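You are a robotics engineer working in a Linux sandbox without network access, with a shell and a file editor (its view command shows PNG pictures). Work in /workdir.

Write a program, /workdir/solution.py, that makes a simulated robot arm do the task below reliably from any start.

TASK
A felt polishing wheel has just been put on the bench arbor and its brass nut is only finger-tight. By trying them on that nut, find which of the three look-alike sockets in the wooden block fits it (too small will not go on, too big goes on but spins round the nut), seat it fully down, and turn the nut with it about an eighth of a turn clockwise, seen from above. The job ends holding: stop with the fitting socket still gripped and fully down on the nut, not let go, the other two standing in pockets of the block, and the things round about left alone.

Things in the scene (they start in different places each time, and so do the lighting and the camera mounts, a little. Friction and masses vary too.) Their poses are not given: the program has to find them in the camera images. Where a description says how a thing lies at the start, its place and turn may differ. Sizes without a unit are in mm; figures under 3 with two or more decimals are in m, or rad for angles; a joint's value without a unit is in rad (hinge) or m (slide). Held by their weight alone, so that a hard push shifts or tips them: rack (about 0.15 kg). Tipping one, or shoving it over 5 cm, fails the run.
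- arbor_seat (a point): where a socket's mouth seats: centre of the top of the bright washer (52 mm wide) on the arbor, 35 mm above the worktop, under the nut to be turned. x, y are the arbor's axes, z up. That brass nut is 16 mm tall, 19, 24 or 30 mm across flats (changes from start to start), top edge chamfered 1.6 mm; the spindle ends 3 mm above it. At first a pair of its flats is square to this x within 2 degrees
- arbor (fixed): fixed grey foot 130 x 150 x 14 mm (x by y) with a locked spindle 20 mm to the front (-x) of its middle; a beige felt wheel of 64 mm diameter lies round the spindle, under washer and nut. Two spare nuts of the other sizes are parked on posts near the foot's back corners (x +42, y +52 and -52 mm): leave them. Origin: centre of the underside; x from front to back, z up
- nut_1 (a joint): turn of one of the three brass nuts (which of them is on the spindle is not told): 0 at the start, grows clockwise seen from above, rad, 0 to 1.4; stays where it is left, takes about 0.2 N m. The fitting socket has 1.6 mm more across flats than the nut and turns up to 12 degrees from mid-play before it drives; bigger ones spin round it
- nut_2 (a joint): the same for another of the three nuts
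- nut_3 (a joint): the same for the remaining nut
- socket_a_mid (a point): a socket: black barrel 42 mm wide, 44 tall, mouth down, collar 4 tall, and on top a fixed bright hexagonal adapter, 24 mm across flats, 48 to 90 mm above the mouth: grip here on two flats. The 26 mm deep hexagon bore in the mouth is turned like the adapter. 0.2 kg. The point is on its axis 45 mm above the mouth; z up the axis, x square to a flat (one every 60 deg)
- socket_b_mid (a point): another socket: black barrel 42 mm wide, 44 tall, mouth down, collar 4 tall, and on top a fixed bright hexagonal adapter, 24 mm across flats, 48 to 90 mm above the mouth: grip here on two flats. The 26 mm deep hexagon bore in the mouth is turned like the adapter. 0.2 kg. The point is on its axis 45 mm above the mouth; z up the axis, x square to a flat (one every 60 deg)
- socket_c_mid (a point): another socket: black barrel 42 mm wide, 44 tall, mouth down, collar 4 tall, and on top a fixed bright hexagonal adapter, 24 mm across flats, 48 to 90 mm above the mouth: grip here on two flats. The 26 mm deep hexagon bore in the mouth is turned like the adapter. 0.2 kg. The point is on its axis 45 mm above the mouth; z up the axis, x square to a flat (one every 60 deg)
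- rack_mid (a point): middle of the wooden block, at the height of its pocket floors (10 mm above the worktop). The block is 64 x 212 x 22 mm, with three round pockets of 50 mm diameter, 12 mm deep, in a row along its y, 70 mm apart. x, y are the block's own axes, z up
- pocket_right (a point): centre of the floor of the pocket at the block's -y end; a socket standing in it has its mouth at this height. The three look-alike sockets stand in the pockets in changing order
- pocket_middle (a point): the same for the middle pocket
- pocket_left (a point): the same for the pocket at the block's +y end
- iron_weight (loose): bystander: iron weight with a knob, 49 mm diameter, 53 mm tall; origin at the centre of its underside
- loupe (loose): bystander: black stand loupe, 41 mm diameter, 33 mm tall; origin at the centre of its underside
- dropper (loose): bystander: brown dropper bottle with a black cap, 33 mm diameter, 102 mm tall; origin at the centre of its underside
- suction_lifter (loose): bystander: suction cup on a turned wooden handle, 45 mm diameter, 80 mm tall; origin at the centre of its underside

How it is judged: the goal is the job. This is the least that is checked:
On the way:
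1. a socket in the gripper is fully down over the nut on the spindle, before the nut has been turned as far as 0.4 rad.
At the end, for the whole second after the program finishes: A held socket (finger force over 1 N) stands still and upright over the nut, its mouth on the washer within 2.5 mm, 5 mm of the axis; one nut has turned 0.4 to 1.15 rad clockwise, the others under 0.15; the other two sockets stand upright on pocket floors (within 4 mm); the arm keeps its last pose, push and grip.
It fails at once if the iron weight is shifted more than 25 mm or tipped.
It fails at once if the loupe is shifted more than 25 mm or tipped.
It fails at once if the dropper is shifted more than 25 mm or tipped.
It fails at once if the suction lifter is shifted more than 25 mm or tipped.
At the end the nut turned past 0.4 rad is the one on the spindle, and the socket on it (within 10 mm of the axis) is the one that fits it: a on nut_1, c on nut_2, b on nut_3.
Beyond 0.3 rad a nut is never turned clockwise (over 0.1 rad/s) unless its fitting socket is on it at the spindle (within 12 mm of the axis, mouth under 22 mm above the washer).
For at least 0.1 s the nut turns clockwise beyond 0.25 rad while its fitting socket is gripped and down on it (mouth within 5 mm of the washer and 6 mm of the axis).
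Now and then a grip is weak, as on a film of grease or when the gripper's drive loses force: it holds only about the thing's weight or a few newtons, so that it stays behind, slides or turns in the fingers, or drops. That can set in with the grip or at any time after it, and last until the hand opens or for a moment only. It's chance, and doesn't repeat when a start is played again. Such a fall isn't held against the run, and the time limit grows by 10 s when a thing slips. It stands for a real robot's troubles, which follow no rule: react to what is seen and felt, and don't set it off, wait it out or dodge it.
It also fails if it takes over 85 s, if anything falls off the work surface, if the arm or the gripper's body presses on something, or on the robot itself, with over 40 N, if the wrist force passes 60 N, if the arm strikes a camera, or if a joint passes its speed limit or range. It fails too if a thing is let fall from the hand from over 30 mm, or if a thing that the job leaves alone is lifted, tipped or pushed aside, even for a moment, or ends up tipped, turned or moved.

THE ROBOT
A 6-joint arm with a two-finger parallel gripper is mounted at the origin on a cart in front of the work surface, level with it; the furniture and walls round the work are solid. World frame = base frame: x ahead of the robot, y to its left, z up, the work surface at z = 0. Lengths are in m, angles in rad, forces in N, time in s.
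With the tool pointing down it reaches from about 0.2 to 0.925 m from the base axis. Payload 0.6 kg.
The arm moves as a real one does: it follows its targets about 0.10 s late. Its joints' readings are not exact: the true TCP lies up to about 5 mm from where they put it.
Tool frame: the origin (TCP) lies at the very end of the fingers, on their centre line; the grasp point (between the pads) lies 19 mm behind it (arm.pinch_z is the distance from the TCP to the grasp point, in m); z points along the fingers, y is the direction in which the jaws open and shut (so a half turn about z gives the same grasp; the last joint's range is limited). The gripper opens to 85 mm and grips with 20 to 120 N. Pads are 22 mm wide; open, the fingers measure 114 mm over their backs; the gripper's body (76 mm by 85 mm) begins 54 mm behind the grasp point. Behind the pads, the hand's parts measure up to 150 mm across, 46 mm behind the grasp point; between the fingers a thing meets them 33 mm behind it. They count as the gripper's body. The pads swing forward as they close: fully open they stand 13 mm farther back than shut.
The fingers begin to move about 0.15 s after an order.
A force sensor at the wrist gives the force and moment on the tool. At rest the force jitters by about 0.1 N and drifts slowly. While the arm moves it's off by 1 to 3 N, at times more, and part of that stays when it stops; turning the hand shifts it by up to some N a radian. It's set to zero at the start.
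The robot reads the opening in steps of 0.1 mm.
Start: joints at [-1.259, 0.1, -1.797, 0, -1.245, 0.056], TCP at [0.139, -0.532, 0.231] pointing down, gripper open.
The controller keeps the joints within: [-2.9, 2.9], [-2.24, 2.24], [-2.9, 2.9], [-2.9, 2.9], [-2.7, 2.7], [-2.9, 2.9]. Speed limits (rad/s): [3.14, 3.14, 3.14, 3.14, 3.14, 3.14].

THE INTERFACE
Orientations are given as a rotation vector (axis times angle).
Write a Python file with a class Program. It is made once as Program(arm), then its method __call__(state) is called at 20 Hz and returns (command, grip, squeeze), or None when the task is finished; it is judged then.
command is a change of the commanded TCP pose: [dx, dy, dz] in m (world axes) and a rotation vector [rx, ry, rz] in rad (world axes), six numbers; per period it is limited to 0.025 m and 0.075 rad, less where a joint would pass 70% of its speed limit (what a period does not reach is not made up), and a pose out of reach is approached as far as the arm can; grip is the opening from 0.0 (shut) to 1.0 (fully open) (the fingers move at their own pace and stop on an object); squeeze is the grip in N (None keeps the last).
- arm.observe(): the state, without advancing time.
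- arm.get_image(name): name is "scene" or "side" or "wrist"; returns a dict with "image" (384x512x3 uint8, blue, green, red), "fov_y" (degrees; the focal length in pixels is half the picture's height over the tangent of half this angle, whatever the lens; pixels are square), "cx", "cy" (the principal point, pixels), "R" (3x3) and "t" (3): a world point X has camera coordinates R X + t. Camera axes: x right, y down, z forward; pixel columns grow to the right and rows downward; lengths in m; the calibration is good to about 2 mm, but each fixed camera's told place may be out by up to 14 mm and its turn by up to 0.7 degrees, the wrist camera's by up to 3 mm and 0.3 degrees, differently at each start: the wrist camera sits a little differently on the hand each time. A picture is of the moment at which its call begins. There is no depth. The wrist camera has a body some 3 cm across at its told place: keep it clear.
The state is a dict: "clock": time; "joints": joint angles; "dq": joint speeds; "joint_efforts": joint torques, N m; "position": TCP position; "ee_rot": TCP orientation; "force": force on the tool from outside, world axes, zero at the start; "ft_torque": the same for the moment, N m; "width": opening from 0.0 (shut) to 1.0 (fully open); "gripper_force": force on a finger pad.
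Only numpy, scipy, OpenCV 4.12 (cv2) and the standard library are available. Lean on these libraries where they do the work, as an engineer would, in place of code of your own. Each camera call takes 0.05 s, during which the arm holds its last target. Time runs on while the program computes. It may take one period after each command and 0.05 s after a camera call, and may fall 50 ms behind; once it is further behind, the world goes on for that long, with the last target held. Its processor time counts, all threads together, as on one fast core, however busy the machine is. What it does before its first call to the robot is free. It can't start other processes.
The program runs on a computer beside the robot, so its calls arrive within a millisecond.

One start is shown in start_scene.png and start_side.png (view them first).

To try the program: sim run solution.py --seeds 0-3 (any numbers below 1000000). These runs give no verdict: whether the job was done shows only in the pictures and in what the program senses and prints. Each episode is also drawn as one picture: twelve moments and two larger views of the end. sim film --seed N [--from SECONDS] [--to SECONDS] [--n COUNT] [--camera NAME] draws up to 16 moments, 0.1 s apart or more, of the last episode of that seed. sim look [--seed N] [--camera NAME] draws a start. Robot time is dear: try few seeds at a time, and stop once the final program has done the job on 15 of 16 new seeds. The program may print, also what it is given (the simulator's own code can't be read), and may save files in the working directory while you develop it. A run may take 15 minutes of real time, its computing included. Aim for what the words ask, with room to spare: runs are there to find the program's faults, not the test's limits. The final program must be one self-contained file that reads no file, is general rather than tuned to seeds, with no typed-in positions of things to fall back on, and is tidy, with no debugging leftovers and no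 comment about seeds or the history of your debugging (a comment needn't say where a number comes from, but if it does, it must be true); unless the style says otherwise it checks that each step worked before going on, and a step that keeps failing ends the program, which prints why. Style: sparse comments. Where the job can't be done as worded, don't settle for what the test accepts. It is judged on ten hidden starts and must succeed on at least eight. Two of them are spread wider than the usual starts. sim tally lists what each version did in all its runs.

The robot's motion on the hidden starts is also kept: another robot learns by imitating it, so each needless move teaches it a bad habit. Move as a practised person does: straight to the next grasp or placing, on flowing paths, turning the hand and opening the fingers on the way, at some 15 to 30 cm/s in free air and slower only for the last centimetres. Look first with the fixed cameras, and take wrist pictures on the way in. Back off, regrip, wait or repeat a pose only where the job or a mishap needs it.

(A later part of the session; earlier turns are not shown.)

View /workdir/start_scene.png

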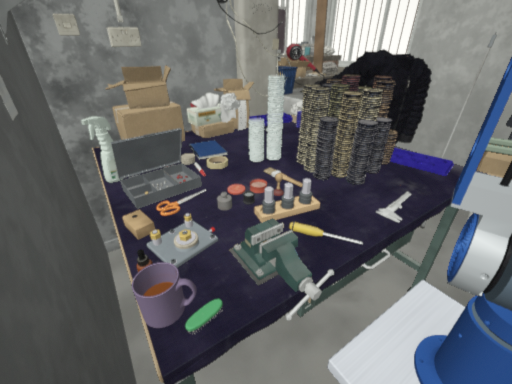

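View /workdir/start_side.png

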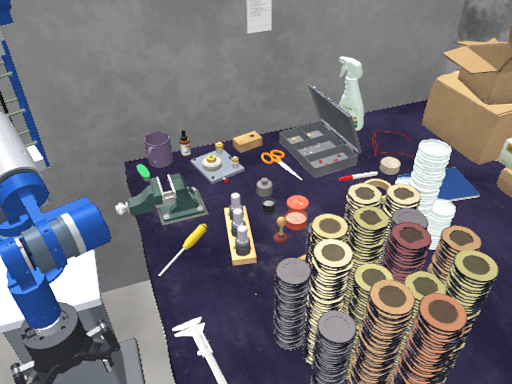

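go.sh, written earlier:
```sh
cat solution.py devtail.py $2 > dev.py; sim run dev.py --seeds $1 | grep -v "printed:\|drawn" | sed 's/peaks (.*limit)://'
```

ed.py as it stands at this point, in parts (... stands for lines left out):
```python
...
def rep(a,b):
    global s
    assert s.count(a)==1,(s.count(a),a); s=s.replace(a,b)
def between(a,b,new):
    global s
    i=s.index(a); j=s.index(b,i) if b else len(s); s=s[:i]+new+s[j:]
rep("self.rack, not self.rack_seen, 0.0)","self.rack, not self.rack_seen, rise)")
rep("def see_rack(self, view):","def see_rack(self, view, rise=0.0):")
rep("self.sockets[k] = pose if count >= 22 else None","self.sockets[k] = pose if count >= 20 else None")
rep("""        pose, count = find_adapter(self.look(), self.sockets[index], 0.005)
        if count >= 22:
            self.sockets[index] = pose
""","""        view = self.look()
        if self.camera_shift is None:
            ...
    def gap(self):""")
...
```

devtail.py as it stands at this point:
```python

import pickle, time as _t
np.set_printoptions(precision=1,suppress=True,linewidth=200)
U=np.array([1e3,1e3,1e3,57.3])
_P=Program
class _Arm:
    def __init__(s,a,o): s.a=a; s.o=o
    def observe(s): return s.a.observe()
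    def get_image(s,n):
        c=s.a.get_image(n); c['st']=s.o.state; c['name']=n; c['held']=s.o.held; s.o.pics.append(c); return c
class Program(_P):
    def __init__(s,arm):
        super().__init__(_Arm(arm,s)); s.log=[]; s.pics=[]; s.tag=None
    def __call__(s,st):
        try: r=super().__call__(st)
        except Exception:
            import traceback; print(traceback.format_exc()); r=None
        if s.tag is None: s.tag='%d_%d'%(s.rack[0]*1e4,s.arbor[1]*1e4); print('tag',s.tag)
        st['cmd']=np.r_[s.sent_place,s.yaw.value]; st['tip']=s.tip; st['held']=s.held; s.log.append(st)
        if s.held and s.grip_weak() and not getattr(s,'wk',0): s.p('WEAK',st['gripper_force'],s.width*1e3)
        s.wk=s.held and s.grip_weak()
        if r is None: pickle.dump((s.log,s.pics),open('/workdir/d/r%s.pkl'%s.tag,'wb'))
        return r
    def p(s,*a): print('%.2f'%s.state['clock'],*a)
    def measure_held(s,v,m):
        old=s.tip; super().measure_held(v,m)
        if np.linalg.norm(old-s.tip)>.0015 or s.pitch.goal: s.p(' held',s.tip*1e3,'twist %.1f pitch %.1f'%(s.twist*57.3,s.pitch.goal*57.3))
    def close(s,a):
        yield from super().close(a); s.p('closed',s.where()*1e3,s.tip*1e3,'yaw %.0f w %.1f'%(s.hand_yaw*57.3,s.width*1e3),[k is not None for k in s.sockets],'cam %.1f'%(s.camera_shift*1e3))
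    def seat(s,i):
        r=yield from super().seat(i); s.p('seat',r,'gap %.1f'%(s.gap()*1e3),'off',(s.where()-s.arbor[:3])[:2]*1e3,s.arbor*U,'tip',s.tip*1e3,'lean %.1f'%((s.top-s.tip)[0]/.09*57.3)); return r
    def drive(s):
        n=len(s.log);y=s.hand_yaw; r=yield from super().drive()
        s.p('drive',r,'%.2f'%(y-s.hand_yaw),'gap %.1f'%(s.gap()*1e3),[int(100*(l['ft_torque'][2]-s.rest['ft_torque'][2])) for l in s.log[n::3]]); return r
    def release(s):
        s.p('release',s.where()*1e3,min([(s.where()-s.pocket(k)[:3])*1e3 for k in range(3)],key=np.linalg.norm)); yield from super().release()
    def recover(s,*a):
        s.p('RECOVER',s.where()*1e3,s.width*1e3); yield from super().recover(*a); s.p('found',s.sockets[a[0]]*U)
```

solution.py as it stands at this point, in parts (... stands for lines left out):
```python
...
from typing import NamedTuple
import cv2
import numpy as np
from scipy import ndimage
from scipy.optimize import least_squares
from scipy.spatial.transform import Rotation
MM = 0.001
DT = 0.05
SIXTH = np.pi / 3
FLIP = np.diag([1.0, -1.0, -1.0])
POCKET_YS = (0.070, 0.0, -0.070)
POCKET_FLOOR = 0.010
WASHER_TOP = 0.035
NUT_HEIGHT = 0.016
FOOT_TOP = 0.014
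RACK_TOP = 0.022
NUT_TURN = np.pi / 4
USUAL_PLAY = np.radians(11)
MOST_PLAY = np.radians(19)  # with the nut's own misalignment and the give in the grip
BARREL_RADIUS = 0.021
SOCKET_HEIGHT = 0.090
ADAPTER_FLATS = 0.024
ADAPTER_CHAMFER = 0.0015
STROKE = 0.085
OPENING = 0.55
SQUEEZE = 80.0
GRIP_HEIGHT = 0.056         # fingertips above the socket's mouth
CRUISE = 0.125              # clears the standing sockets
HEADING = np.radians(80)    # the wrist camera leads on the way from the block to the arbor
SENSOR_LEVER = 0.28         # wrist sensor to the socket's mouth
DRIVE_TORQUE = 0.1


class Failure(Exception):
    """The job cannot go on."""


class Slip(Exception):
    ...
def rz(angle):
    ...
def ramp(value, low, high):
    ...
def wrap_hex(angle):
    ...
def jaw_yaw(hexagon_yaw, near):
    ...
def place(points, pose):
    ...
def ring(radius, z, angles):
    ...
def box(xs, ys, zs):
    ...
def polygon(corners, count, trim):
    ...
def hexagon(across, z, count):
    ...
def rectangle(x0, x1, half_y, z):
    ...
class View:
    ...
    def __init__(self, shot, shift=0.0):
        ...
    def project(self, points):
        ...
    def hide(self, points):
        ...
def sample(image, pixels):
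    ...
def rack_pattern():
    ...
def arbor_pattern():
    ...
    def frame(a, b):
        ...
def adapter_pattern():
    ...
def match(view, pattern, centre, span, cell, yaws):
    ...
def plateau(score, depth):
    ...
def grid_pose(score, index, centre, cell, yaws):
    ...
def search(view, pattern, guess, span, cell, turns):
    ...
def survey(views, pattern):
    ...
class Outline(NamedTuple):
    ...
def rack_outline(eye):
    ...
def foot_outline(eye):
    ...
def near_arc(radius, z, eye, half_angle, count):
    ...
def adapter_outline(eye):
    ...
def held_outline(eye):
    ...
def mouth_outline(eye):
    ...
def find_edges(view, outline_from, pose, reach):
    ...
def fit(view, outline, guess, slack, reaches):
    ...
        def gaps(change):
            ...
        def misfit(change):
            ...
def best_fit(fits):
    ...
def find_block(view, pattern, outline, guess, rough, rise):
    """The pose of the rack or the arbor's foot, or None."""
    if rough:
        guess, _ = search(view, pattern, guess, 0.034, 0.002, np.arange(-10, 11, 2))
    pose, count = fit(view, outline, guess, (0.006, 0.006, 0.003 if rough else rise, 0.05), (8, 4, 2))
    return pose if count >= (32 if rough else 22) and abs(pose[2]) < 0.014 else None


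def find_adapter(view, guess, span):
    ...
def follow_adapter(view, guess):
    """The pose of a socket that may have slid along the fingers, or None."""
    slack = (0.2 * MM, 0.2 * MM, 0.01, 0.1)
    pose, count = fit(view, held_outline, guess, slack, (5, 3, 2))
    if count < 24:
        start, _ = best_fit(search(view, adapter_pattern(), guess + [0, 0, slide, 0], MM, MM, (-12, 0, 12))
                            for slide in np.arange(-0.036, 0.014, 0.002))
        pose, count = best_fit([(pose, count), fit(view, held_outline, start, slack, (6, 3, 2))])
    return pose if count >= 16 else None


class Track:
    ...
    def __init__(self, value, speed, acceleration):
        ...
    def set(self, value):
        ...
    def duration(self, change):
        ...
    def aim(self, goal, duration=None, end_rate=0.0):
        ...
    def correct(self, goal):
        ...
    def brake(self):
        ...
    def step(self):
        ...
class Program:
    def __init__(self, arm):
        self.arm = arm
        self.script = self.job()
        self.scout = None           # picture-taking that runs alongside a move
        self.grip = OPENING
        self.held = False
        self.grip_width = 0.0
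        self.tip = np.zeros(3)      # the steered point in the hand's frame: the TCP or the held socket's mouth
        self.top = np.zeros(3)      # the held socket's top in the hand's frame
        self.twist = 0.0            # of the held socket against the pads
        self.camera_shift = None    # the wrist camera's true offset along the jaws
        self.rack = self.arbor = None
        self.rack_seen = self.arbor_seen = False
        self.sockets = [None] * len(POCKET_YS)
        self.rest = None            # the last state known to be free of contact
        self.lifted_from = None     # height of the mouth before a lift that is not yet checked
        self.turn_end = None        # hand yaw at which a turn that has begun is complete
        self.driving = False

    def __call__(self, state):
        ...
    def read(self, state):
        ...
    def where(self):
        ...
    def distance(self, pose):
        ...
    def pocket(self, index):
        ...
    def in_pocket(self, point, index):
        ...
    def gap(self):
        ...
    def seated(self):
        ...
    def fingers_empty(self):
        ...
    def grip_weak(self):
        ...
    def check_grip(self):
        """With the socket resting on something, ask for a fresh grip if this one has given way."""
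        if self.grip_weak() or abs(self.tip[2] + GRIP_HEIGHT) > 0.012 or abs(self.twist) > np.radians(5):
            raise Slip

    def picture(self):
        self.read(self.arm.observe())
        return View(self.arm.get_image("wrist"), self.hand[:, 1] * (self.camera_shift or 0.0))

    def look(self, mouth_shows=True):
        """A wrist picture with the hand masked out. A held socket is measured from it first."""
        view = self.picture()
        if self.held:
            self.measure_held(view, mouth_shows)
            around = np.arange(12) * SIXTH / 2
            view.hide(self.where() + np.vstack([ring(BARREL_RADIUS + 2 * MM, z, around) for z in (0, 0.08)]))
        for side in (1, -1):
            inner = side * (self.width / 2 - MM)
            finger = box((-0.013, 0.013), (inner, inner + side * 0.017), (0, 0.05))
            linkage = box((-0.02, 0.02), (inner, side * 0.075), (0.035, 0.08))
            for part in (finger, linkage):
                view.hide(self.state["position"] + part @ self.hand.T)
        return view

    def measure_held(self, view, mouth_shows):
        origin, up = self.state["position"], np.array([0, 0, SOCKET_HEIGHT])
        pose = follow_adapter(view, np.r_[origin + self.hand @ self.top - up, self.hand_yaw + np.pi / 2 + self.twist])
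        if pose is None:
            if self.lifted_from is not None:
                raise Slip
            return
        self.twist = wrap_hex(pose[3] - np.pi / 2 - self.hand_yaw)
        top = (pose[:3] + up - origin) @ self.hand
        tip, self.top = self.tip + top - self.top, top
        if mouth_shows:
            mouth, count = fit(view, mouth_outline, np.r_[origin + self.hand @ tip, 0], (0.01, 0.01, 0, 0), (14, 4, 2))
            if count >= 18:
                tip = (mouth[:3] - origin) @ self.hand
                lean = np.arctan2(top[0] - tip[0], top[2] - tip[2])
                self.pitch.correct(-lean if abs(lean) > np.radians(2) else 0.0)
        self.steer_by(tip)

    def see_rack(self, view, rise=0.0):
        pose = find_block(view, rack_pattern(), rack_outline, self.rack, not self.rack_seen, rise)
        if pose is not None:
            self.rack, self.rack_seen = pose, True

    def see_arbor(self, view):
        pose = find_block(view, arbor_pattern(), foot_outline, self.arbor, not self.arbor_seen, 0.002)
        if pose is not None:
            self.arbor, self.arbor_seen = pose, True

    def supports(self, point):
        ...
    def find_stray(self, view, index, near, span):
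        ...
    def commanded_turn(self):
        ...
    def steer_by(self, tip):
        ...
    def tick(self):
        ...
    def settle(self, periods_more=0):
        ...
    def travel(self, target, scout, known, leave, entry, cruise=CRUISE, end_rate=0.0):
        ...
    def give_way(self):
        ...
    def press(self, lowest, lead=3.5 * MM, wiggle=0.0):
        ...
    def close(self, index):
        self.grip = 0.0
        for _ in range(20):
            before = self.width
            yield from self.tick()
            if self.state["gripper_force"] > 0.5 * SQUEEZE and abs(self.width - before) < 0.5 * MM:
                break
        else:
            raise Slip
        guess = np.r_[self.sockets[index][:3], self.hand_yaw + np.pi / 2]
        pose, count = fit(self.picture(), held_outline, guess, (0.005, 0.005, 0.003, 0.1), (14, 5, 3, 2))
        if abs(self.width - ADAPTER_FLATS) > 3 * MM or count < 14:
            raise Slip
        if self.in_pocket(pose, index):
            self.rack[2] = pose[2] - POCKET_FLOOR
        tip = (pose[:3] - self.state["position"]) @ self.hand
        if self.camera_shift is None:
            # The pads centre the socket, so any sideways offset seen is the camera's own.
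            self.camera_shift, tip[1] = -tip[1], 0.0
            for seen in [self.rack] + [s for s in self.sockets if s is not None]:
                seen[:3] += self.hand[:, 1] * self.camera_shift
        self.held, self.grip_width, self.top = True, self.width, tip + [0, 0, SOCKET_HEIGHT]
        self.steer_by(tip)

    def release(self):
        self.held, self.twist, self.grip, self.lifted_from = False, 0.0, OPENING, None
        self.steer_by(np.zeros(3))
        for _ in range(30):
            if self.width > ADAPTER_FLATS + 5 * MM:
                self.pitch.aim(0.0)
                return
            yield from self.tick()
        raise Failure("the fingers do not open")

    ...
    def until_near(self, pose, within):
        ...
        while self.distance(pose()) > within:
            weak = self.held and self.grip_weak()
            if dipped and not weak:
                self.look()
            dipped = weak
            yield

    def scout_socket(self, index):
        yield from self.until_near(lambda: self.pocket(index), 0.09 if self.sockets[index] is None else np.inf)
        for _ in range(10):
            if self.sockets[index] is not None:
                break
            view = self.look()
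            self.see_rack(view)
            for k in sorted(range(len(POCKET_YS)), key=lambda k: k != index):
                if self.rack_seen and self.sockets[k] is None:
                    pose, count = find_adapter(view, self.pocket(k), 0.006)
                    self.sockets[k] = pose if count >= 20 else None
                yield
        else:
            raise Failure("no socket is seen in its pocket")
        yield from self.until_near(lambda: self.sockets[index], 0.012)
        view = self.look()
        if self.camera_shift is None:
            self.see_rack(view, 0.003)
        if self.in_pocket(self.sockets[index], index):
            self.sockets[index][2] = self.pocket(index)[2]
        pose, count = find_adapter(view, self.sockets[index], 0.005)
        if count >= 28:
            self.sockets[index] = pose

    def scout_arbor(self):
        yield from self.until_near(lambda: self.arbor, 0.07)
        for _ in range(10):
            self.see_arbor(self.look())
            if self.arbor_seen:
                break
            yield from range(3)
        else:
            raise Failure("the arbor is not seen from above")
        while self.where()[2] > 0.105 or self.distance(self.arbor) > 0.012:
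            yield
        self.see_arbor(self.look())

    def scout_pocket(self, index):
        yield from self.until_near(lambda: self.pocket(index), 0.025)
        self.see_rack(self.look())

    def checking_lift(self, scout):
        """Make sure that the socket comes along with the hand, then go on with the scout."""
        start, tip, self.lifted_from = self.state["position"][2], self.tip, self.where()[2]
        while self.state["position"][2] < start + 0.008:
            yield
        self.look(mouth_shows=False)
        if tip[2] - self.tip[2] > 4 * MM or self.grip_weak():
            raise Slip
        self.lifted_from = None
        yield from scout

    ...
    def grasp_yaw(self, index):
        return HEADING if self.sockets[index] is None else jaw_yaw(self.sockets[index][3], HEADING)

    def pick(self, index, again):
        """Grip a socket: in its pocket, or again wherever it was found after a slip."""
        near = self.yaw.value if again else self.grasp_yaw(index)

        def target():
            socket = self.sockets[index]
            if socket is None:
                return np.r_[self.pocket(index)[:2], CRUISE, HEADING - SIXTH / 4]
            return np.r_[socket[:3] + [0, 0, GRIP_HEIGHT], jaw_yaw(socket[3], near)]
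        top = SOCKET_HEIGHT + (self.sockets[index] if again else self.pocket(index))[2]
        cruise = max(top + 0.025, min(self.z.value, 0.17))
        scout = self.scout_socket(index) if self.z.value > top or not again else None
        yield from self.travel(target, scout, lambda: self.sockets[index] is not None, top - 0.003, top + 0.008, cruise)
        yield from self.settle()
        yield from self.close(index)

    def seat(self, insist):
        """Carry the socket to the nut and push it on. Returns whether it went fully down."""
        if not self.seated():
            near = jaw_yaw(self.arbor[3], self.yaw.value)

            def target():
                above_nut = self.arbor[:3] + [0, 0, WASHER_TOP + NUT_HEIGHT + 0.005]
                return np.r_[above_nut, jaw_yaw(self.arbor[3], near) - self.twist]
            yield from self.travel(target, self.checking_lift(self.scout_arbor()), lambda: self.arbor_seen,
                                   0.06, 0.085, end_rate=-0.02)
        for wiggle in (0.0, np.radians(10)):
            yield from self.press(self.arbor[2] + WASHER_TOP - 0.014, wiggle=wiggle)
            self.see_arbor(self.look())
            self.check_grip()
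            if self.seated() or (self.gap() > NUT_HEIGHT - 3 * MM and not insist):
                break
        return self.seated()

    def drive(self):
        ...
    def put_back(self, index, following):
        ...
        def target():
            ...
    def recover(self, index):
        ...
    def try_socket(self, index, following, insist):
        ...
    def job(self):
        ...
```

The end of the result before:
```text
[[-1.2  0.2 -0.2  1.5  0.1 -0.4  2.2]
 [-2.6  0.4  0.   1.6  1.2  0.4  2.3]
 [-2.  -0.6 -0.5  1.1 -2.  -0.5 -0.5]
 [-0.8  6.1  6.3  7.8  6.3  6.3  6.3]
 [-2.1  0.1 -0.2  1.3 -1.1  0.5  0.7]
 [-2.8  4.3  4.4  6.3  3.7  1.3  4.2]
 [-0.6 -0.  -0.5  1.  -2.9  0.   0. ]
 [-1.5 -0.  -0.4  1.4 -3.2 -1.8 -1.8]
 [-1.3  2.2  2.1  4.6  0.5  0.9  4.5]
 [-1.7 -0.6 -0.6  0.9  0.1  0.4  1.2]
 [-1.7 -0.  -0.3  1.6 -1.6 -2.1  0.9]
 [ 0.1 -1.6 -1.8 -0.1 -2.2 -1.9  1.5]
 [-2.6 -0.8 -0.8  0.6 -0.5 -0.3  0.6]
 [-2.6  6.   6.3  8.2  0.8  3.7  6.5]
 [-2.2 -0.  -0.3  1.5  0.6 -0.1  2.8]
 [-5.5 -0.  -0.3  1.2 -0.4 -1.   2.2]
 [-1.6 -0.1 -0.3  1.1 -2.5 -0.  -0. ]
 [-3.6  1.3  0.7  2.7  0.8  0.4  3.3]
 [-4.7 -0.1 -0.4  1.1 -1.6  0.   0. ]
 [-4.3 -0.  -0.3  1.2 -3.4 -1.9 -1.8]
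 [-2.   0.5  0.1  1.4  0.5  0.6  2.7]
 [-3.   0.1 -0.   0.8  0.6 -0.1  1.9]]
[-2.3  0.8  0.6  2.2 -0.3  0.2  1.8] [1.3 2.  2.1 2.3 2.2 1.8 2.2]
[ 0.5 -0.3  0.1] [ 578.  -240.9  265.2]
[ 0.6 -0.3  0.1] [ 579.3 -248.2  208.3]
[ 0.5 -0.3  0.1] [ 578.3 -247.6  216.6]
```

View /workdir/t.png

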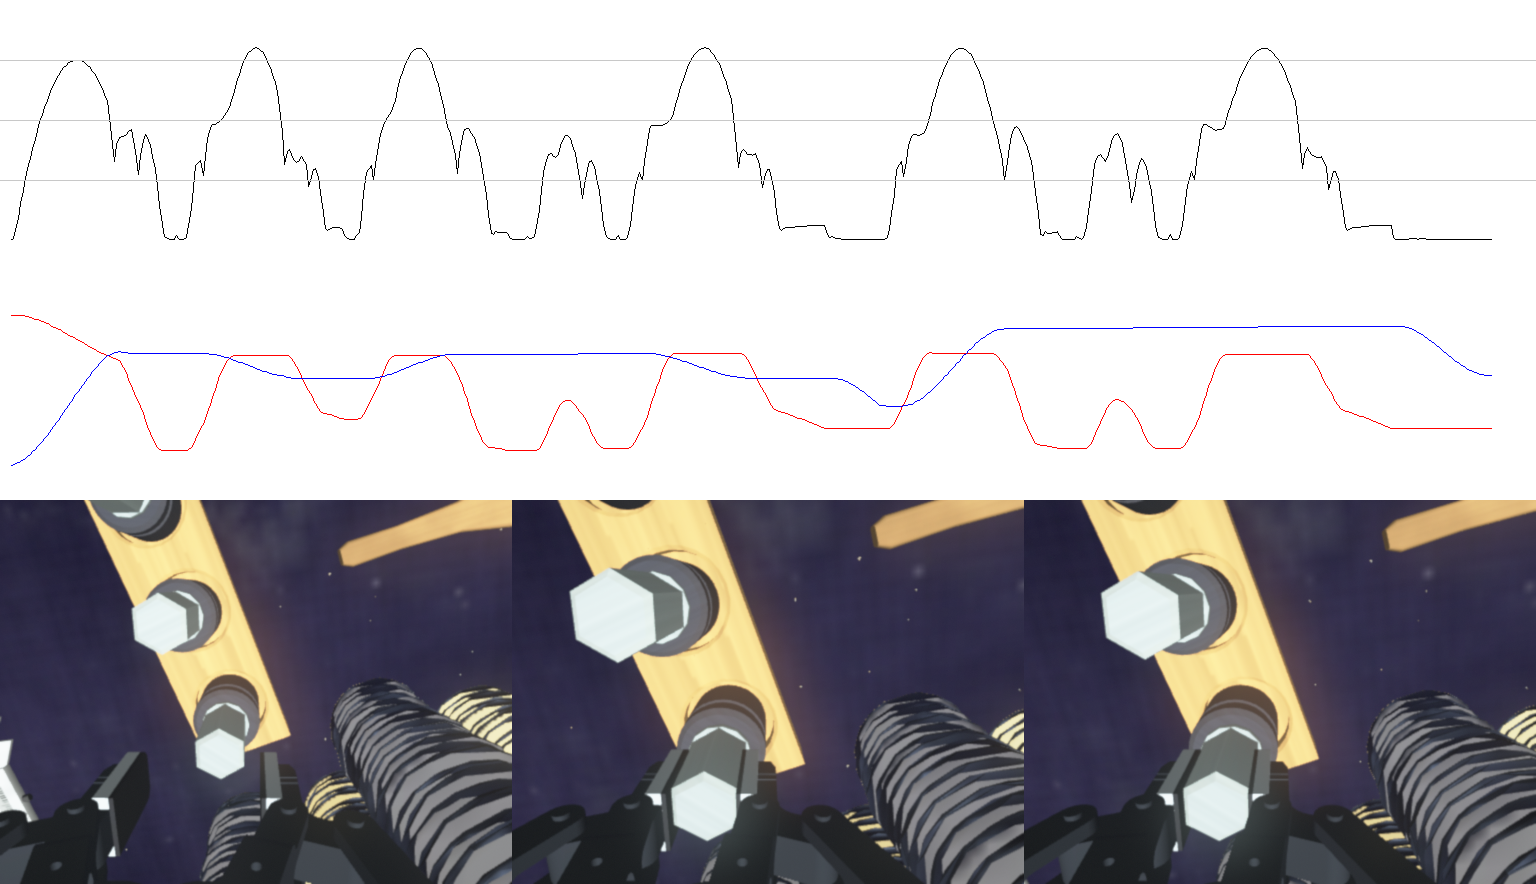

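```bash
cd /workdir; python3 - <<'E'
from solution import *
import pickle
rows=[]
for f in('d/r4902_2078.pkl','d/r5419_1666.pkl'):
    log,p=pickle.load(open(f,'rb'));ims=[]
    r=survey([View(c) for c in p[:2]],rack_pattern())[0];r=find_block(View(p[2]),rack_pattern(),rack_outline,r,True,0)
    for c in p[2:5]:
        v=View(c);q,n=fit(v,rack_outline,r,(.006,.006,.003,.05),(8,4,2));print(q*1e3,n)
        im=cv2.resize(c['image'][:300,130:400],None,fx=1.9,fy=1.9)
        for w in v.project(place(rack_outline((v.eye-q[:3])@rz(q[3])).points,q)): cv2.circle(im,tuple(((w-[130,0]+.5)*1.9).astype(int)),1,(0,0,255),-1)
        ims.append(im)
    rows.append(np.hstack(ims))
cv2.imwrite('t.png',np.vstack(rows))
E
```

View /workdir/t.png

```text
[ 500.08395404 -187.46674337    5.34896192  226.61655788] 48
[ 498.53941327 -192.88681159    5.50889447  227.71452232] 42
[ 494.65619155 -195.14093845   -2.71306737  197.7268886 ] 33
[ 545.45336412 -150.43776139   -3.35325996  190.77286323] 68
[ 543.61483741 -151.3888747    -3.11754029  189.51497305] 42
[ 544.34571439 -151.52162732   -3.08112143  191.67337835] 41
```

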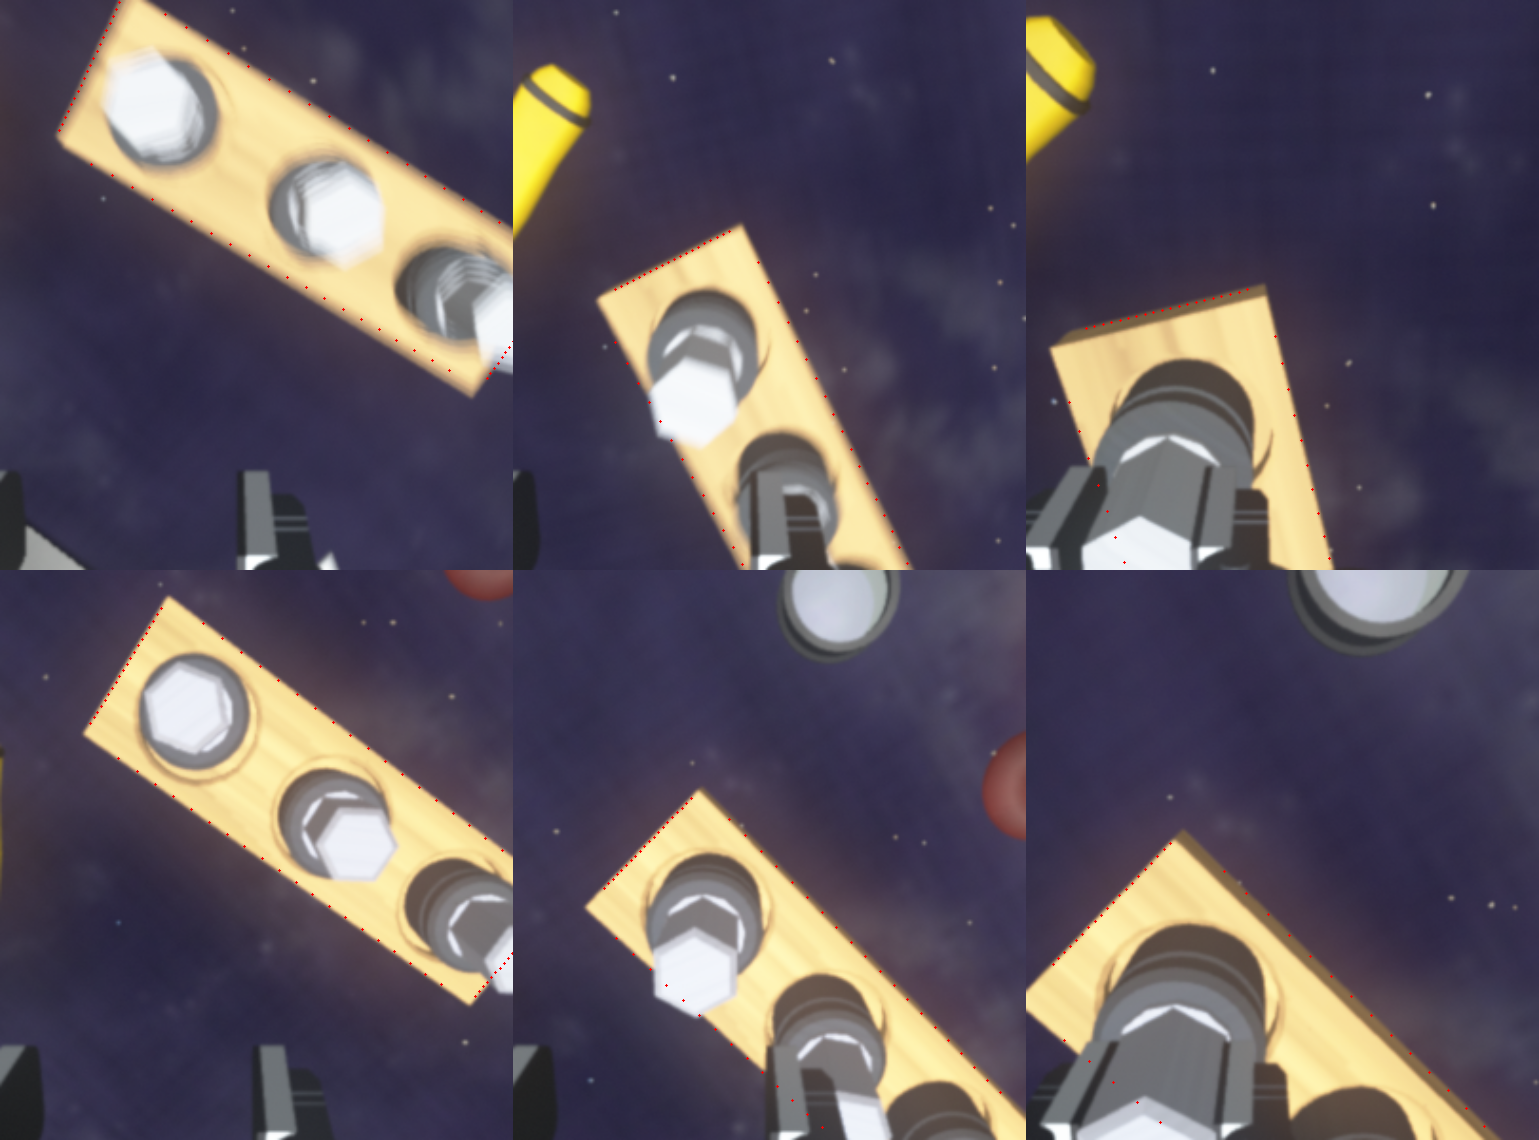

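```bash
cd /workdir; cat > ed.py <<'E'
s=open('solution.py').read()
def rep(a,b,n=1):
    global s
    assert s.count(a)==n,(s.count(a),a); s=s.replace(a,b)
def between(a,b,new):
    global s
    i=s.index(a); j=s.index(b,i) if b else len(s); s=s[:i]+new+s[j:]
rep("(0.006, 0.006, 0.003 if rough else rise, 0.05), (8, 4, 2))","(0.006, 0.006, 0.003 if rough else rise, 0.05), (11, 6, 3, 2))")
rep("def see_rack(self, view, rise=0.0):","def see_rack(self, view):")
rep("not self.rack_seen, rise)","not self.rack_seen, 0.0)")
rep("        self.twist = 0.0            # of the held socket against the pads\n","")
rep(" or abs(self.twist) > np.radians(5)","")
rep("self.hand_yaw + np.pi / 2 + self.twist])","self.hand_yaw + np.pi / 2])")
rep("        self.twist = wrap_hex(pose[3] - np.pi / 2 - self.hand_yaw)\n","")
rep("self.held, self.twist, self.grip, self.lifted_from = False, 0.0, OPENING, None","self.held, self.grip, self.lifted_from = False, OPENING, None")
rep("jaw_yaw(self.arbor[3], near) - self.twist]","jaw_yaw(self.arbor[3], near)]")
rep("slack = (0.2 * MM, 0.2 * MM, 0.01, 0.1)","slack = (0.2 * MM, 0.2 * MM, 0.01, 0.01)")
rep("MM, MM, (-12, 0, 12))","MM, MM, (0,))")
rep("self.gap() > NUT_HEIGHT - 3 * MM and","self.gap() > NUT_HEIGHT - 5 * MM and")
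between("    def look(self","    def measure_held",'''    def look(self, mouth_shows=True):
        """A wrist picture with the hand masked out. A held socket is measured from it first."""
        view = self.picture()
        if self.held:
            self.measure_held(view, mouth_shows)
        self.hide_hand(view)
        return view

    def hide_hand(self, view):
        if self.held:
            around = np.arange(12) * SIXTH / 2
            view.hide(self.where() + np.vstack([ring(BARREL_RADIUS + 2 * MM, z, around) for z in (0, 0.08)]))
        for side in (1, -1):
            inner = side * (self.width / 2 - MM)
            finger = box((-0.013, 0.013), (inner, inner + side * 0.017), (0, 0.05))
            linkage = box((-0.02, 0.02), (inner, side * 0.075), (0.035, 0.08))
            for part in (finger, linkage):
                view.hide(self.state["position"] + part @ self.hand.T)

''')
between("        guess = np.r_[self.sockets[index][:3], self.hand_yaw","    def release",'''        view, guess = self.picture(), np.r_[self.sockets[index][:3], self.hand_yaw + np.pi / 2]
        pose, count = fit(view, held_outline, guess, (0.005, 0.005, 0.003, 0.1), (14, 5, 3, 2))
        if abs(self.width - ADAPTER_FLATS) > 3 * MM or count < 14:
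            raise Slip
        tip = (pose[:3] - self.state["position"]) @ self.hand
        if self.camera_shift is None:
            # The pads centre the socket, so any sideways offset seen is the camera's own.
            self.camera_shift, tip[1] = -tip[1], 0.0
            view.eye += self.hand[:, 1] * self.camera_shift
            self.rack[2] = pose[2] - POCKET_FLOOR
        self.held, self.grip_width, self.top = True, self.width, tip + [0, 0, SOCKET_HEIGHT]
        self.steer_by(tip)
        if self.in_pocket(pose, index):
            self.hide_hand(view)
            self.see_rack(view)

''')
between("    def scout_socket","    def scout_arbor",'''    def scout_socket(self, index, again):
        yield from self.until_near(lambda: self.pocket(index), 0.08 if self.sockets[index] is None else np.inf)
        for _ in range(10):
            if self.sockets[index] is not None:
                break
            view = self.look()
            self.see_rack(view)
            for k in sorted(range(len(POCKET_YS)), key=lambda k: k != index):
                if self.rack_seen and self.sockets[k] is None:
                    pose, count = find_adapter(view, self.pocket(k), 0.006)
                    self.sockets[k] = pose if count >= 20 else None
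                yield
        else:
            raise Failure("no socket is seen in its pocket")
        socket = self.sockets[index]
        while self.distance(socket) > 0.008 or self.where()[2] > socket[2] + SOCKET_HEIGHT + 0.04:
            yield
        view = self.look()
        if not again:
            self.see_rack(view)
            socket[2] = self.pocket(index)[2]
        pose, count = find_adapter(view, socket, 0.009)
        if self.camera_shift is None:
            pose, count = fit(view, adapter_outline, pose, (0.005, 0.005, 0.004, 0.1), (4, 3, 2))
        if count >= 28:
            self.sockets[index] = pose

''')
rep("self.scout_socket(index) if","self.scout_socket(index, again) if")
rep("while self.where()[2] > 0.105 or self.distance(self.arbor) > 0.012:","while self.where()[2] > 0.095 or self.distance(self.arbor) > 0.008:")
rep("self.until_near(lambda: self.pocket(index), 0.025)","self.until_near(lambda: self.pocket(index), 0.015)")
rep('''        while self.state["position"][2] < start + 0.008:
            yield
        self.look(mouth_shows=False)
''','''        while self.state["position"][2] < start + 0.008:
            if self.grip_weak():
                raise Slip
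            yield
        self.look(mouth_shows=False)
''')
open('solution.py','w').write(s)
s=open('devtail.py').read()
rep("'twist %.1f pitch %.1f'%(s.twist*57.3,s.pitch.goal*57.3)","'pitch %.1f'%(s.pitch.goal*57.3)")
open('devtail.py','w').write(s)
E
python3 ed.py; sh go.sh 14-15; sh go.sh 19-19;  sh go.sh 22-30
```

```text
seed 14: ran (18.97 s, 0.07 s of it while the program computed)
   {'wrist_N': 15.41, 'joint_speed': 0.37}
    tag 5419_1666
    3.97 closed [533.5 -81.7   7.3] [ -0.4   0.  -55.9] yaw 55 w 22.6 [True, True, True] cam -0.4
    6.87 seat False gap 16.0 off [1.3 0.1] [594.5 167.   -3.2  12.1] tip [ -0.8   0.3 -56. ] lean 0.3
    9.67 release [531.4 -84.    7.3] [-0.3 -0.7 -0. ]
    11.87 closed [ 544.5 -150.4    7.3] [ -0.3  -0.  -56.2] yaw 75 w 22.6 [True, True, True] cam -0.4
    15.67 seat True gap 0.1 off [ 0.3 -0.4] [594.4 166.9  -3.1  12.1] tip [ -0.5   0.5 -56.1] lean 0.1
    17.62 drive True 0.97 gap 0.2 [1, 2, 3, 3, 21, 22, 22, 22, 22, 21, 22, 22, 20]
    The nut is turned; holding the socket on it.
seed 15: ran (11.03 s, 0.08 s of it while the program computed)
   {'wrist_N': 13.92, 'joint_speed': 0.25}
    tag 4902_2078
    3.88 closed [ 485.  -125.1    9.1] [ -4.7   0.  -67.1] yaw 87 w 21.8 [True, True, True] cam -4.1
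    7.73 seat True gap 0.2 off [ 0.  -0.5] [583.8 212.7  -1.5 -15.8] tip [ -5.8   0.5 -67.2] lean 0.7
    9.68 drive True 0.97 gap 0.1 [-2, 2, 1, 3, 7, 23, 21, 21, 20, 20, 19, 19, 18]
    The nut is turned; holding the socket on it.
2 run
seed 19: ran (29.59 s, 0.09 s of it while the program computed)
   {'wrist_N': 18.23, 'joint_speed': 0.54}
    tag 5456_1090
    3.74 closed [ 564.  -179.1    8.1] [ -3.1   0.  -61.3] yaw 68 w 22.3 [True, True, True] cam -2.7
    7.39 seat True gap 1.1 off [0.9 0.1] [562.8 104.   -3.2 -15.6] tip [ -3.7   0.3 -61.4] lean 0.4
    8.39 drive False 0.44 gap 0.9 [0, 0, 2, 2, 2, 2, 2]
    11.44 release [ 564.1 -180.9    7.7] [ 0.5 -1.2 -0.4]
    13.59 closed [ 548.3 -247.7    8. ] [ -0.4  -0.  -56. ] yaw 117 w 22.6 [True, True, True] cam -2.7
    16.84 seat False gap 15.1 off [ 1.1 -0.8] [561.7 104.1  -3.  -15.6] tip [ -0.4   0.2 -55.9] lean 0.1
    19.99 release [ 548.7 -247.8    7.9] [ 0.6 -0.6 -0.2]
    22.14 closed [ 531.3 -314.     7.9] [ -0.2  -0.  -56.2] yaw 93 w 22.6 [True, True, True] cam -2.7
    26.29 seat True gap 1.1 off [ 0.  -0.3] [562.8 104.2  -3.3 -15.6] tip [ -0.5   0.4 -56.2] lean 0.2
    28.24 drive True 0.97 gap 0.9 [0, 3, 2, 3, 23, 23, 24, 23, 24, 23, 24, 23, 23]
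    The nut is turned; holding the socket on it.
1 run
seed 22: ran (33.3 s)
   {'wrist_N': 18.18, 'joint_speed': 0.28}
    tag 5133_2658
    4.00 closed [538.5 -54.6   6.4] [ -0.6   0.  -57.3] yaw 76 w 22.6 [True, True, False] cam -0.7
    7.85 seat True gap 0.1 off [0.6 0.3] [545.8 254.2  -3.9   5.1] tip [ -1.1   0.4 -57.3] lean 0.3
    8.85 drive False 0.44 gap -0.0 [2, 2, 4, 4, 4, 3, 4]
    12.00 release [538.8 -54.5   6.2] [ 0.7 -0.  -0.2]
    14.20 closed [ 529.  -123.4    6. ] [ -0.5  -0.  -56.5] yaw 85 w 22.7 [True, True, False] cam -0.7
    18.25 seat True gap -0.3 off [0.5 0.3] [545.8 254.1  -3.8   5.2] tip [ -0.7   0.4 -56.3] lean 0.3
    19.25 drive False 0.44 gap -0.2 [0, 1, 3, 2, 2, 2, 2]
    22.75 release [ 527.9 -122.7    6.1] [ 0.7 -0.2 -0.4]
    25.60 closed [ 515.3 -191.6    6.3] [ -0.5  -0.  -56.3] yaw 93 w 22.6 [True, True, True] cam -0.7
    30.00 seat True gap -0.0 off [ 0.1 -0.6] [545.8 254.2  -3.9   5.2] tip [ -0.8   0.5 -56.2] lean 0.2
    31.95 drive True 0.97 gap 0.0 [0, 1, 4, 3, 3, 24, 23, 24, 24, 24, 24, 25, 24]
    The nut is turned; holding the socket on it.
seed 23: ran (34.91 s, 0.06 s of it while the program computed)
   {'wrist_N': 14.78, 'joint_speed': 0.39}
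    tag 5369_3000
    4.11 closed [ 573.2 -120.4   11.3] [  0.9   0.  -55.2] yaw 101 w 22.5 [True, True, True] cam 0.1
    6.81  held [ -0.5   0.7 -55.2] pitch 0.0
    8.31 seat True gap 2.1 off [1.  0.1] [543.4 306.   -0.9 -13.6] tip [ -0.9   0.8 -55.1] lean 1.2
    9.31 drive False 0.44 gap 2.2 [0, 0, 0, 2, 3, 3, 5]
    12.86 release [ 572.1 -123.    11.8] [ 0.7 -0.3  0.5]
    15.06 closed [ 553.5 -187.5   10.7] [ -0.    0.1 -56.8] yaw 82 w 22.5 [True, True, True] cam 0.1
    18.06  held [ -1.3   0.7 -56.6] pitch 0.0
    19.56 seat True gap 1.8 off [1.  0.5] [543.4 306.   -0.9 -13.6] tip [ -1.6   0.9 -56.3] lean 1.1
    20.56 drive False 0.44 gap 2.0 [0, 1, 2, 3, 3, 5, 6]
    24.61 release [ 555.3 -190.9    9. ] [ 0.5 -0.4 -2.3]
    26.86 closed [ 539.6 -256.4   11.8] [  0.7  -0.1 -55.7] yaw 84 w 22.5 [True, True, True] cam 0.1
    30.16  held [ -0.9   0.7 -55.9] pitch 0.0
    31.61 seat True gap 2.3 off [ 0.2 -0.1] [543.4 306.   -0.9 -13.6] tip [ -1.3   0.9 -55.8] lean 1.2
    33.56 drive True 0.97 gap 2.4 [0, 1, 4, 4, 5, 27, 28, 28, 29, 30, 30, 29, 29]
    The nut is turned; holding the socket on it.
seed 24: ran (10.69 s, 0.09 s of it while the program computed)
   {'wrist_N': 15.86, 'joint_speed': 0.24}
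    tag 5426_966
    3.84 closed [ 534.5 -128.7    6.7] [ -0.6   0.  -57.1] yaw 69 w 22.6 [True, True, True] cam -3.2
    7.39 seat True gap 0.4 off [ 0.1 -0.7] [613.7 100.8  -4.2   0.1] tip [ -1.4   0.7 -57.4] lean 0.4
    9.34 drive True 0.97 gap 0.6 [-2, 1, 1, 3, 10, 22, 23, 22, 23, 22, 21, 19, 20]
    The nut is turned; holding the socket on it.
seed 25: ran (26.55 s, 0.05 s of it while the program computed)
   {'wrist_N': 18.1, 'joint_speed': 0.33}
    tag 5305_818
    3.95 closed [ 540.7 -139.9    7.9] [  0.2   0.  -55.3] yaw 86 w 22.6 [True, True, True] cam -2.5
    6.70 seat False gap 15.6 off [ 0.1 -1. ] [535.1  76.6  -2.9  -4.6] tip [ -0.4   1.  -55. ] lean 0.5
    9.30 release [ 542.8 -139.3    8. ] [ 0.6 -0.   0.1]
    11.50 closed [ 539.6 -208.4    7.7] [ -0.6   0.  -56.3] yaw 97 w 22.6 [True, True, True] cam -2.5
    14.35 seat False gap 16.8 off [ 1.2 -0.2] [535.   76.6  -2.8  -4.7] tip [ -0.7   0.8 -55.8] lean 0.3
    17.20 release [ 538.5 -207.9    8.4] [0.7 0.1 0.5]
    19.40 closed [ 533.6 -276.9    8.3] [  0.1  -0.3 -55.7] yaw 75 w 22.6 [True, True, True] cam -2.5
    23.25 seat True gap 1.3 off [ 0.  -0.3] [535.1  76.6  -2.9  -4.5] tip [ -0.5   0.9 -55.5] lean 0.4
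    25.20 drive True 0.97 gap 1.4 [0, 3, 4, 5, 23, 23, 23, 24, 24, 24, 23, 23, 22]
    The nut is turned; holding the socket on it.
seed 26: ran (24.65 s, 0.05 s of it while the program computed)
   {'wrist_N': 15.64, 'joint_speed': 0.42}
    tag 5026_2572
    4.50 closed [491.5 -73.8   8.1] [ -1.5   0.  -60.4] yaw 82 w 22.3 [True, True, True] cam -1.7
    8.35 seat True gap 0.8 off [0.4 0.1] [555.4 248.3  -2.4   6.9] tip [ -1.8   0.3 -59.7] lean 0.4
    9.35 drive False 0.44 gap 0.3 [1, 3, 3, 5, 2, 3, 3]
    12.55 release [493.2 -74.9   8.6] [ 0.4 -1.2  0.6]
    14.65 closed [ 508.7 -142.5    7.7] [  0.2  -0.1 -56.4] yaw 109 w 22.6 [True, True, True] cam -1.7
    The grip gave way; taking the socket again.
    14.90 RECOVER [ 507.2 -142.3   11.9] 23.417798594847778
    14.90 WEAK 30.46250532846898 23.417798594847778
    15.20  held [  0.3   0.1 -61. ] pitch 0.0
    16.15 release [ 507.4 -142.5    7.6] [ 0.3 -1.4 -0.5]
    16.55 found [ 507.8 -142.3    8.1   18.7]
    17.30 closed [ 507.8 -142.4    8.5] [  0.4   0.3 -56.1] yaw 109 w 22.6 [True, True, True] cam -1.7
    21.35 seat True gap 0.9 off [ 0.2 -0.1] [555.4 248.2  -2.4   6.9] tip [ -0.    0.5 -55.9] lean 0.4
    23.30 drive True 0.97 gap 0.2 [0, 1, 2, 5, 4, 23, 24, 25, 25, 25, 24, 24, 23]
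    The nut is turned; holding the socket on it.
seed 27: ran (20.65 s)
   {'wrist_N': 16.58, 'joint_speed': 0.52}
    tag 5426_1157
    3.80 closed [ 540.8 -125.8    7. ] [  0.1   0.  -55.8] yaw 61 w 22.6 [True, True, True] cam 0.6
    7.35 seat True gap 0.9 off [0.9 0.1] [623.2 115.8  -4.3  -6.2] tip [ -0.5   0.1 -56. ] lean 0.4
    8.35 drive False 0.44 gap 1.0 [-1, 1, 1, 1, 1, 1, 2]
    8.70  held [ -1.6   0.  -57.7] pitch 0.0
    11.35 release [ 541.5 -124.8    5.4] [ 0.7  0.2 -1.6]
    13.60 closed [ 547.  -195.9    6.7] [ -0.5   0.  -56.5] yaw 110 w 22.6 [True, True, True] cam 0.6
    17.35 seat True gap 1.0 off [ 0.2 -0.4] [623.2 115.7  -4.5  -6.2] tip [ -0.9   0.1 -56.4] lean 0.3
    19.30 drive True 0.97 gap 1.1 [-3, -1, 3, 4, 21, 23, 23, 24, 23, 24, 23, 23, 22]
    The nut is turned; holding the socket on it.
seed 28: ran (19.05 s)
   {'wrist_N': 16.85, 'joint_speed': 0.26}
    tag 5264_1880
    3.90 closed [545.  -80.6   6.4] [ -0.9   0.  -57.3] yaw 76 w 22.6 [True, True, True] cam -2.3
    6.85 seat False gap 16.2 off [0.8 0.2] [587.7 186.6  -4.4 -16.3] tip [ -1.3   0.1 -57.4] lean 0.3
    9.70 release [545.2 -83.6   6.3] [ 0.4 -0.  -0. ]
    11.90 closed [ 539.9 -153.4    5.9] [ -0.5  -0.  -56.6] yaw 54 w 22.7 [True, True, True] cam -2.3
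    15.75 seat True gap 0.0 off [-0.2 -0.7] [587.6 186.7  -4.3 -16.4] tip [ -0.9   0.5 -56.5] lean 0.3
    17.70 drive True 0.97 gap 0.3 [-1, 5, 5, 7, 23, 23, 23, 24, 24, 24, 23, 22, 21]
    The nut is turned; holding the socket on it.
seed 29: ran (32.56 s, 0.06 s of it while the program computed)
   {'wrist_N': 15.4, 'joint_speed': 0.44}
    tag 5431_944
    3.81 closed [ 532.4 -169.8    8.6] [ -2.2   0.  -57.8] yaw 85 w 22.5 [True, True, True] cam -0.8
    8.01  held [ -3.5   0.5 -48. ] pitch 0.0
    8.01 seat False gap 14.4 off [ 0.  -1.2] [602.1 100.4  -1.9  -6.8] tip [ -3.5   0.5 -48. ] lean 1.1
    8.36  held [ -4.6   1.  -49.7] pitch 0.0
    10.91 release [ 533.2 -170.2    7.5] [ 0.3 -0.9 -1. ]
    13.06 closed [ 538.5 -239.6    8.2] [ -0.1   0.  -56.2] yaw 87 w 22.6 [True, True, True] cam -0.8
    The grip gave way; taking the socket again.
    13.26 RECOVER [ 537.8 -239.4    9.7] 23.553161592505855
    13.26 WEAK 19.232150511816144 23.553161592505855
    13.51  held [ -0.5   0.5 -73.2] pitch 0.0
    13.51 release [ 538.  -240.1    6.9] [-0.6 -2.1 -1.7]
    13.91 found [ 538.3 -239.2    8.6   -2.5]
    14.86 closed [ 538.2 -239.5    8.3] [ -0.2  -0.  -56.3] yaw 88 w 22.6 [True, True, True] cam -0.8
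    18.66 seat True gap 0.2 off [ 0.4 -0. ] [602.2 100.3  -1.9  -6.7] tip [ -0.5   0.5 -56.1] lean 0.3
    19.66 drive False 0.44 gap 0.0 [1, 3, 3, 3, 2, 2, 1]
    22.96 release [ 539.2 -239.     8.2] [ 0.2 -1.  -0.4]
    25.11 closed [ 547.3 -307.9    8.3] [ -0.1  -0.  -56.3] yaw 109 w 22.6 [True, True, True] cam -0.8
    29.26 seat True gap 0.3 off [ 0.1 -0.4] [602.  100.3  -2.   -6.7] tip [ -0.4   0.6 -56.1] lean 0.3
    31.21 drive True 0.97 gap 0.2 [-2, 1, 3, 4, 25, 23, 23, 22, 21, 21, 20, 20, 19]
    The nut is turned; holding the socket on it.
seed 30: ran (29.88 s, 0.08 s of it while the program computed)
   {'wrist_N': 18.0, 'joint_speed': 0.27}
    tag 5519_1235
    3.93 closed [ 561.5 -133.     6. ] [ -2.    0.  -58.2] yaw 66 w 22.6 [True, True, False] cam -0.8
    7.48 seat True gap 0.3 off [1.2 0.1] [544.8 121.9  -4.3   3. ] tip [ -2.3   0.7 -58. ] lean 0.2
    8.48 drive False 0.44 gap 0.1 [0, 0, 1, 0, 0, 1, 0]
    11.33 release [ 563.1 -132.6    5.9] [ 0.7 -0.6 -0.1]
    13.43 closed [ 549.8 -199.2    5.9] [ -0.1   0.  -56.2] yaw 79 w 22.7 [True, True, False] cam -0.8
    16.58 seat False gap 14.5 off [ 0.4 -1.3] [544.8 121.9  -4.4   3. ] tip [ -0.3   0.7 -56. ] lean 0.3
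    19.68 release [ 551.2 -200.4    5.9] [ 0.5 -0.4 -0.2]
    22.48 closed [ 539.1 -271.3    5.7] [  0.2   0.  -56.5] yaw 78 w 22.7 [True, True, True] cam -0.8
    26.58 seat True gap 0.3 off [ 0.2 -0.5] [544.8 121.8  -4.4   2.9] tip [  0.1   0.9 -56.2] lean 0.1
    28.53 drive True 0.97 gap -0.1 [0, 2, 3, 3, 23, 22, 23, 22, 21, 22, 21, 20, 19]
    The nut is turned; holding the socket on it.
9 run
```

```bash
cd /workdir; cat > ed.py <<'E'
s=open('solution.py').read()
def rep(a,b,n=1):
    global s
    assert s.count(a)==n,(s.count(a),a); s=s.replace(a,b)
rep("""        if pose is not None:
            self.rack, self.rack_seen = pose, True
""","""        if pose is not None:
            if not self.rack_seen:
                pose[2] = min(pose[2], 0.0)     # motion blur makes it look nearer than it is
            self.rack, self.rack_seen = pose, True
""")
rep("""        if self.camera_shift is None:
            pose, count = fit(view, adapter_outline, pose, (0.005, 0.005, 0.004, 0.1), (4, 3, 2))
""","")
rep("""        yield from self.until_near(lambda: self.pocket(index), 0.08 if self.sockets[index] is None else np.inf)
""","""        if self.sockets[index] is None:
            yield from self.until_near(lambda: self.pocket(index), 0.035 if self.rack_seen else 0.085)
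""")
rep("""        return HEADING if self.sockets[index] is None else jaw_yaw(self.sockets[index][3], HEADING)
""","""        return HEADING - SIXTH / 4 if self.sockets[index] is None else jaw_yaw(self.sockets[index][3], HEADING)
""")
rep("CRUISE, HEADING - SIXTH / 4]","CRUISE, near]")
rep("DRIVE_TORQUE = 0.1\n","DRIVE_TORQUE = 0.12\n")
open('solution.py','w').write(s)
E
python3 ed.py; cat > inj.py <<'E'

_Q=Program
class Program(_Q):
    done=False
    def seat(s,i):
        if not s.done:
            s.done=True
            spot=s.pocket(0)[:2]+[-.015,.085]
            yield from s.travel(lambda:np.r_[spot,s.rack[2]+.004,s.yaw.value+0],None,lambda:True,.06,.07)
            yield from s.press(-.02,.0025)
            s.p('LEFT AT',s.where()*1e3)
            yield from s.release(); s.z.aim(.18); yield from s.settle()
            s.xy.aim(spot+[.02,.035]); s.grip=0.; yield from s.settle(6)
            s.held=True; s.steer_by(np.array([0,0,-.056]))
            raise Slip
        return (yield from super().seat(i))
E
sh go.sh 16-17 inj.py; sh go.sh 15-15
```

```text
seed 16: ran (39.2 s)
   {'wrist_N': 15.73, 'joint_speed': 0.49}
    tag 5316_2092
    3.65 closed [ 518.5 -183.6    9.6] [  0.6   0.  -54.6] yaw 52 w 22.6 [True, True, True] cam -1.8
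    6.00 LEFT AT [503.4 -98.3  -0.4]
    6.00 release [503.4 -98.3  -0.4] [-14.4  84.9 -10. ]
    The grip gave way; taking the socket again.
    8.05 RECOVER [522.9 -62.7 124. ] 0.0
    8.05 release [522.9 -62.7 124. ] [  5.  120.5 114.4]
    9.10 found [504.4 -98.9  -0.4 -37.4]
    10.55 closed [504.4 -99.   -0.8] [ -0.3   0.1 -56.8] yaw 53 w 22.5 [True, True, True] cam -1.8
    13.80  held [ -2.1   0.4 -59.1] pitch 0.0
    13.80 seat False gap 12.6 off [-1.  -0.2] [591.5 206.2  -1.8  -5.5] tip [ -2.1   0.4 -59.1] lean 0.5
    17.40 release [ 518.5 -184.     7.5] [ 0.6 -0.8 -2. ]
    19.60 closed [ 534.1 -250.1    9.1] [ -0.3   0.  -56.7] yaw 53 w 22.5 [True, True, True] cam -1.8
    24.00 seat True gap 0.7 off [0.8 0. ] [591.5 206.2  -1.9  -5.5] tip [ -1.3  -0.  -56.8] lean 0.6
    25.00 drive False 0.44 gap 1.0 [0, 1, 1, 1, 0, 0, 0]
    25.35  held [ -2.   -0.1 -58.8] pitch 0.0
    28.95 release [ 534.2 -251.6    7.6] [ 0.  -0.5 -2. ]
    31.20 closed [ 550.4 -319.1    9. ] [ -0.4   0.1 -56.8] yaw 82 w 22.5 [True, True, True] cam -1.8
    35.90 seat True gap 0.8 off [ 0.1 -0.3] [592.1 206.4  -1.8  -5.5] tip [ -1.    0.2 -56.7] lean 0.4
    37.85 drive True 0.97 gap 0.7 [1, 2, 3, 5, 23, 22, 22, 22, 20, 20, 19, 18, 18]
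    The nut is turned; holding the socket on it.
seed 17: ran (13.6 s, 0.05 s of it while the program computed)
   {'wrist_N': 18.66, 'joint_speed': 0.36}
    tag 4687_1727
    3.75 closed [ 479.8 -232.1    8.8] [ -0.4   0.  -56.8] yaw 84 w 22.5 [True, True, True] cam -1.6
    3.95 WEAK 22.79201385215856 23.553161592505855
    The grip gave way; taking the socket again.
    4.25 RECOVER [ 479.4 -231.9   48. ] 13.9423887587822
    4.25 release [ 479.4 -231.9   48. ] [ 0.4 -0.6 39.3]
    4.80 found [ 478.9 -230.9    8.8   -6.2]
    6.10 closed [ 478.9 -231.2    8.8] [ -0.2   0.  -56.2] yaw 84 w 22.5 [True, True, True] cam -1.6
    10.30 seat True gap -0.0 off [-0.  -0.5] [564.3 176.1  -1.3  -4.9] tip [ -0.6   0.3 -56.1] lean 0.3
    12.25 drive True 0.97 gap -0.5 [0, 1, 2, 3, 6, 23, 24, 24, 28, 27, 27, 26, 27]
    The nut is turned; holding the socket on it.
2 run
seed 15: ran (12.75 s)
   {'wrist_N': 14.39, 'joint_speed': 0.24}
    tag 4902_2078
    3.80 closed [ 483.7 -125.1    9.4] [ -3.2   0.  -57.4] yaw 88 w 22.5 [True, True, True] cam -3.5
    The grip gave way; taking the socket again.
    4.00 RECOVER [ 482.6 -124.7    9.9] 23.688524590163933
    4.00 WEAK 14.083270644186996 23.688524590163933
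    4.25  held [ -2.7   0.8 -70.6] pitch 0.0
    4.25 release [ 482.2 -124.2   10.1] [-2.3  2.   0.8]
    4.65 found [ 482.6 -124.4    9.4   -1.6]
    5.60 closed [ 482.6 -124.6    9.2] [ -0.1   0.  -56.3] yaw 88 w 22.5 [True, True, True] cam -3.5
    6.95 WEAK 21.858197352848947 23.553161592505855
    7.00  held [  0.1   0.2 -60.6] pitch 0.0
    9.45 seat True gap 1.1 off [ 0.1 -0.2] [583.3 212.9  -1.5 -15.9] tip [ -0.9   0.8 -60.6] lean 0.7
    11.40 drive True 0.97 gap 1.2 [0, 2, 3, 3, 6, 22, 22, 22, 20, 20, 20, 18, 18]
    The nut is turned; holding the socket on it.
1 run
```

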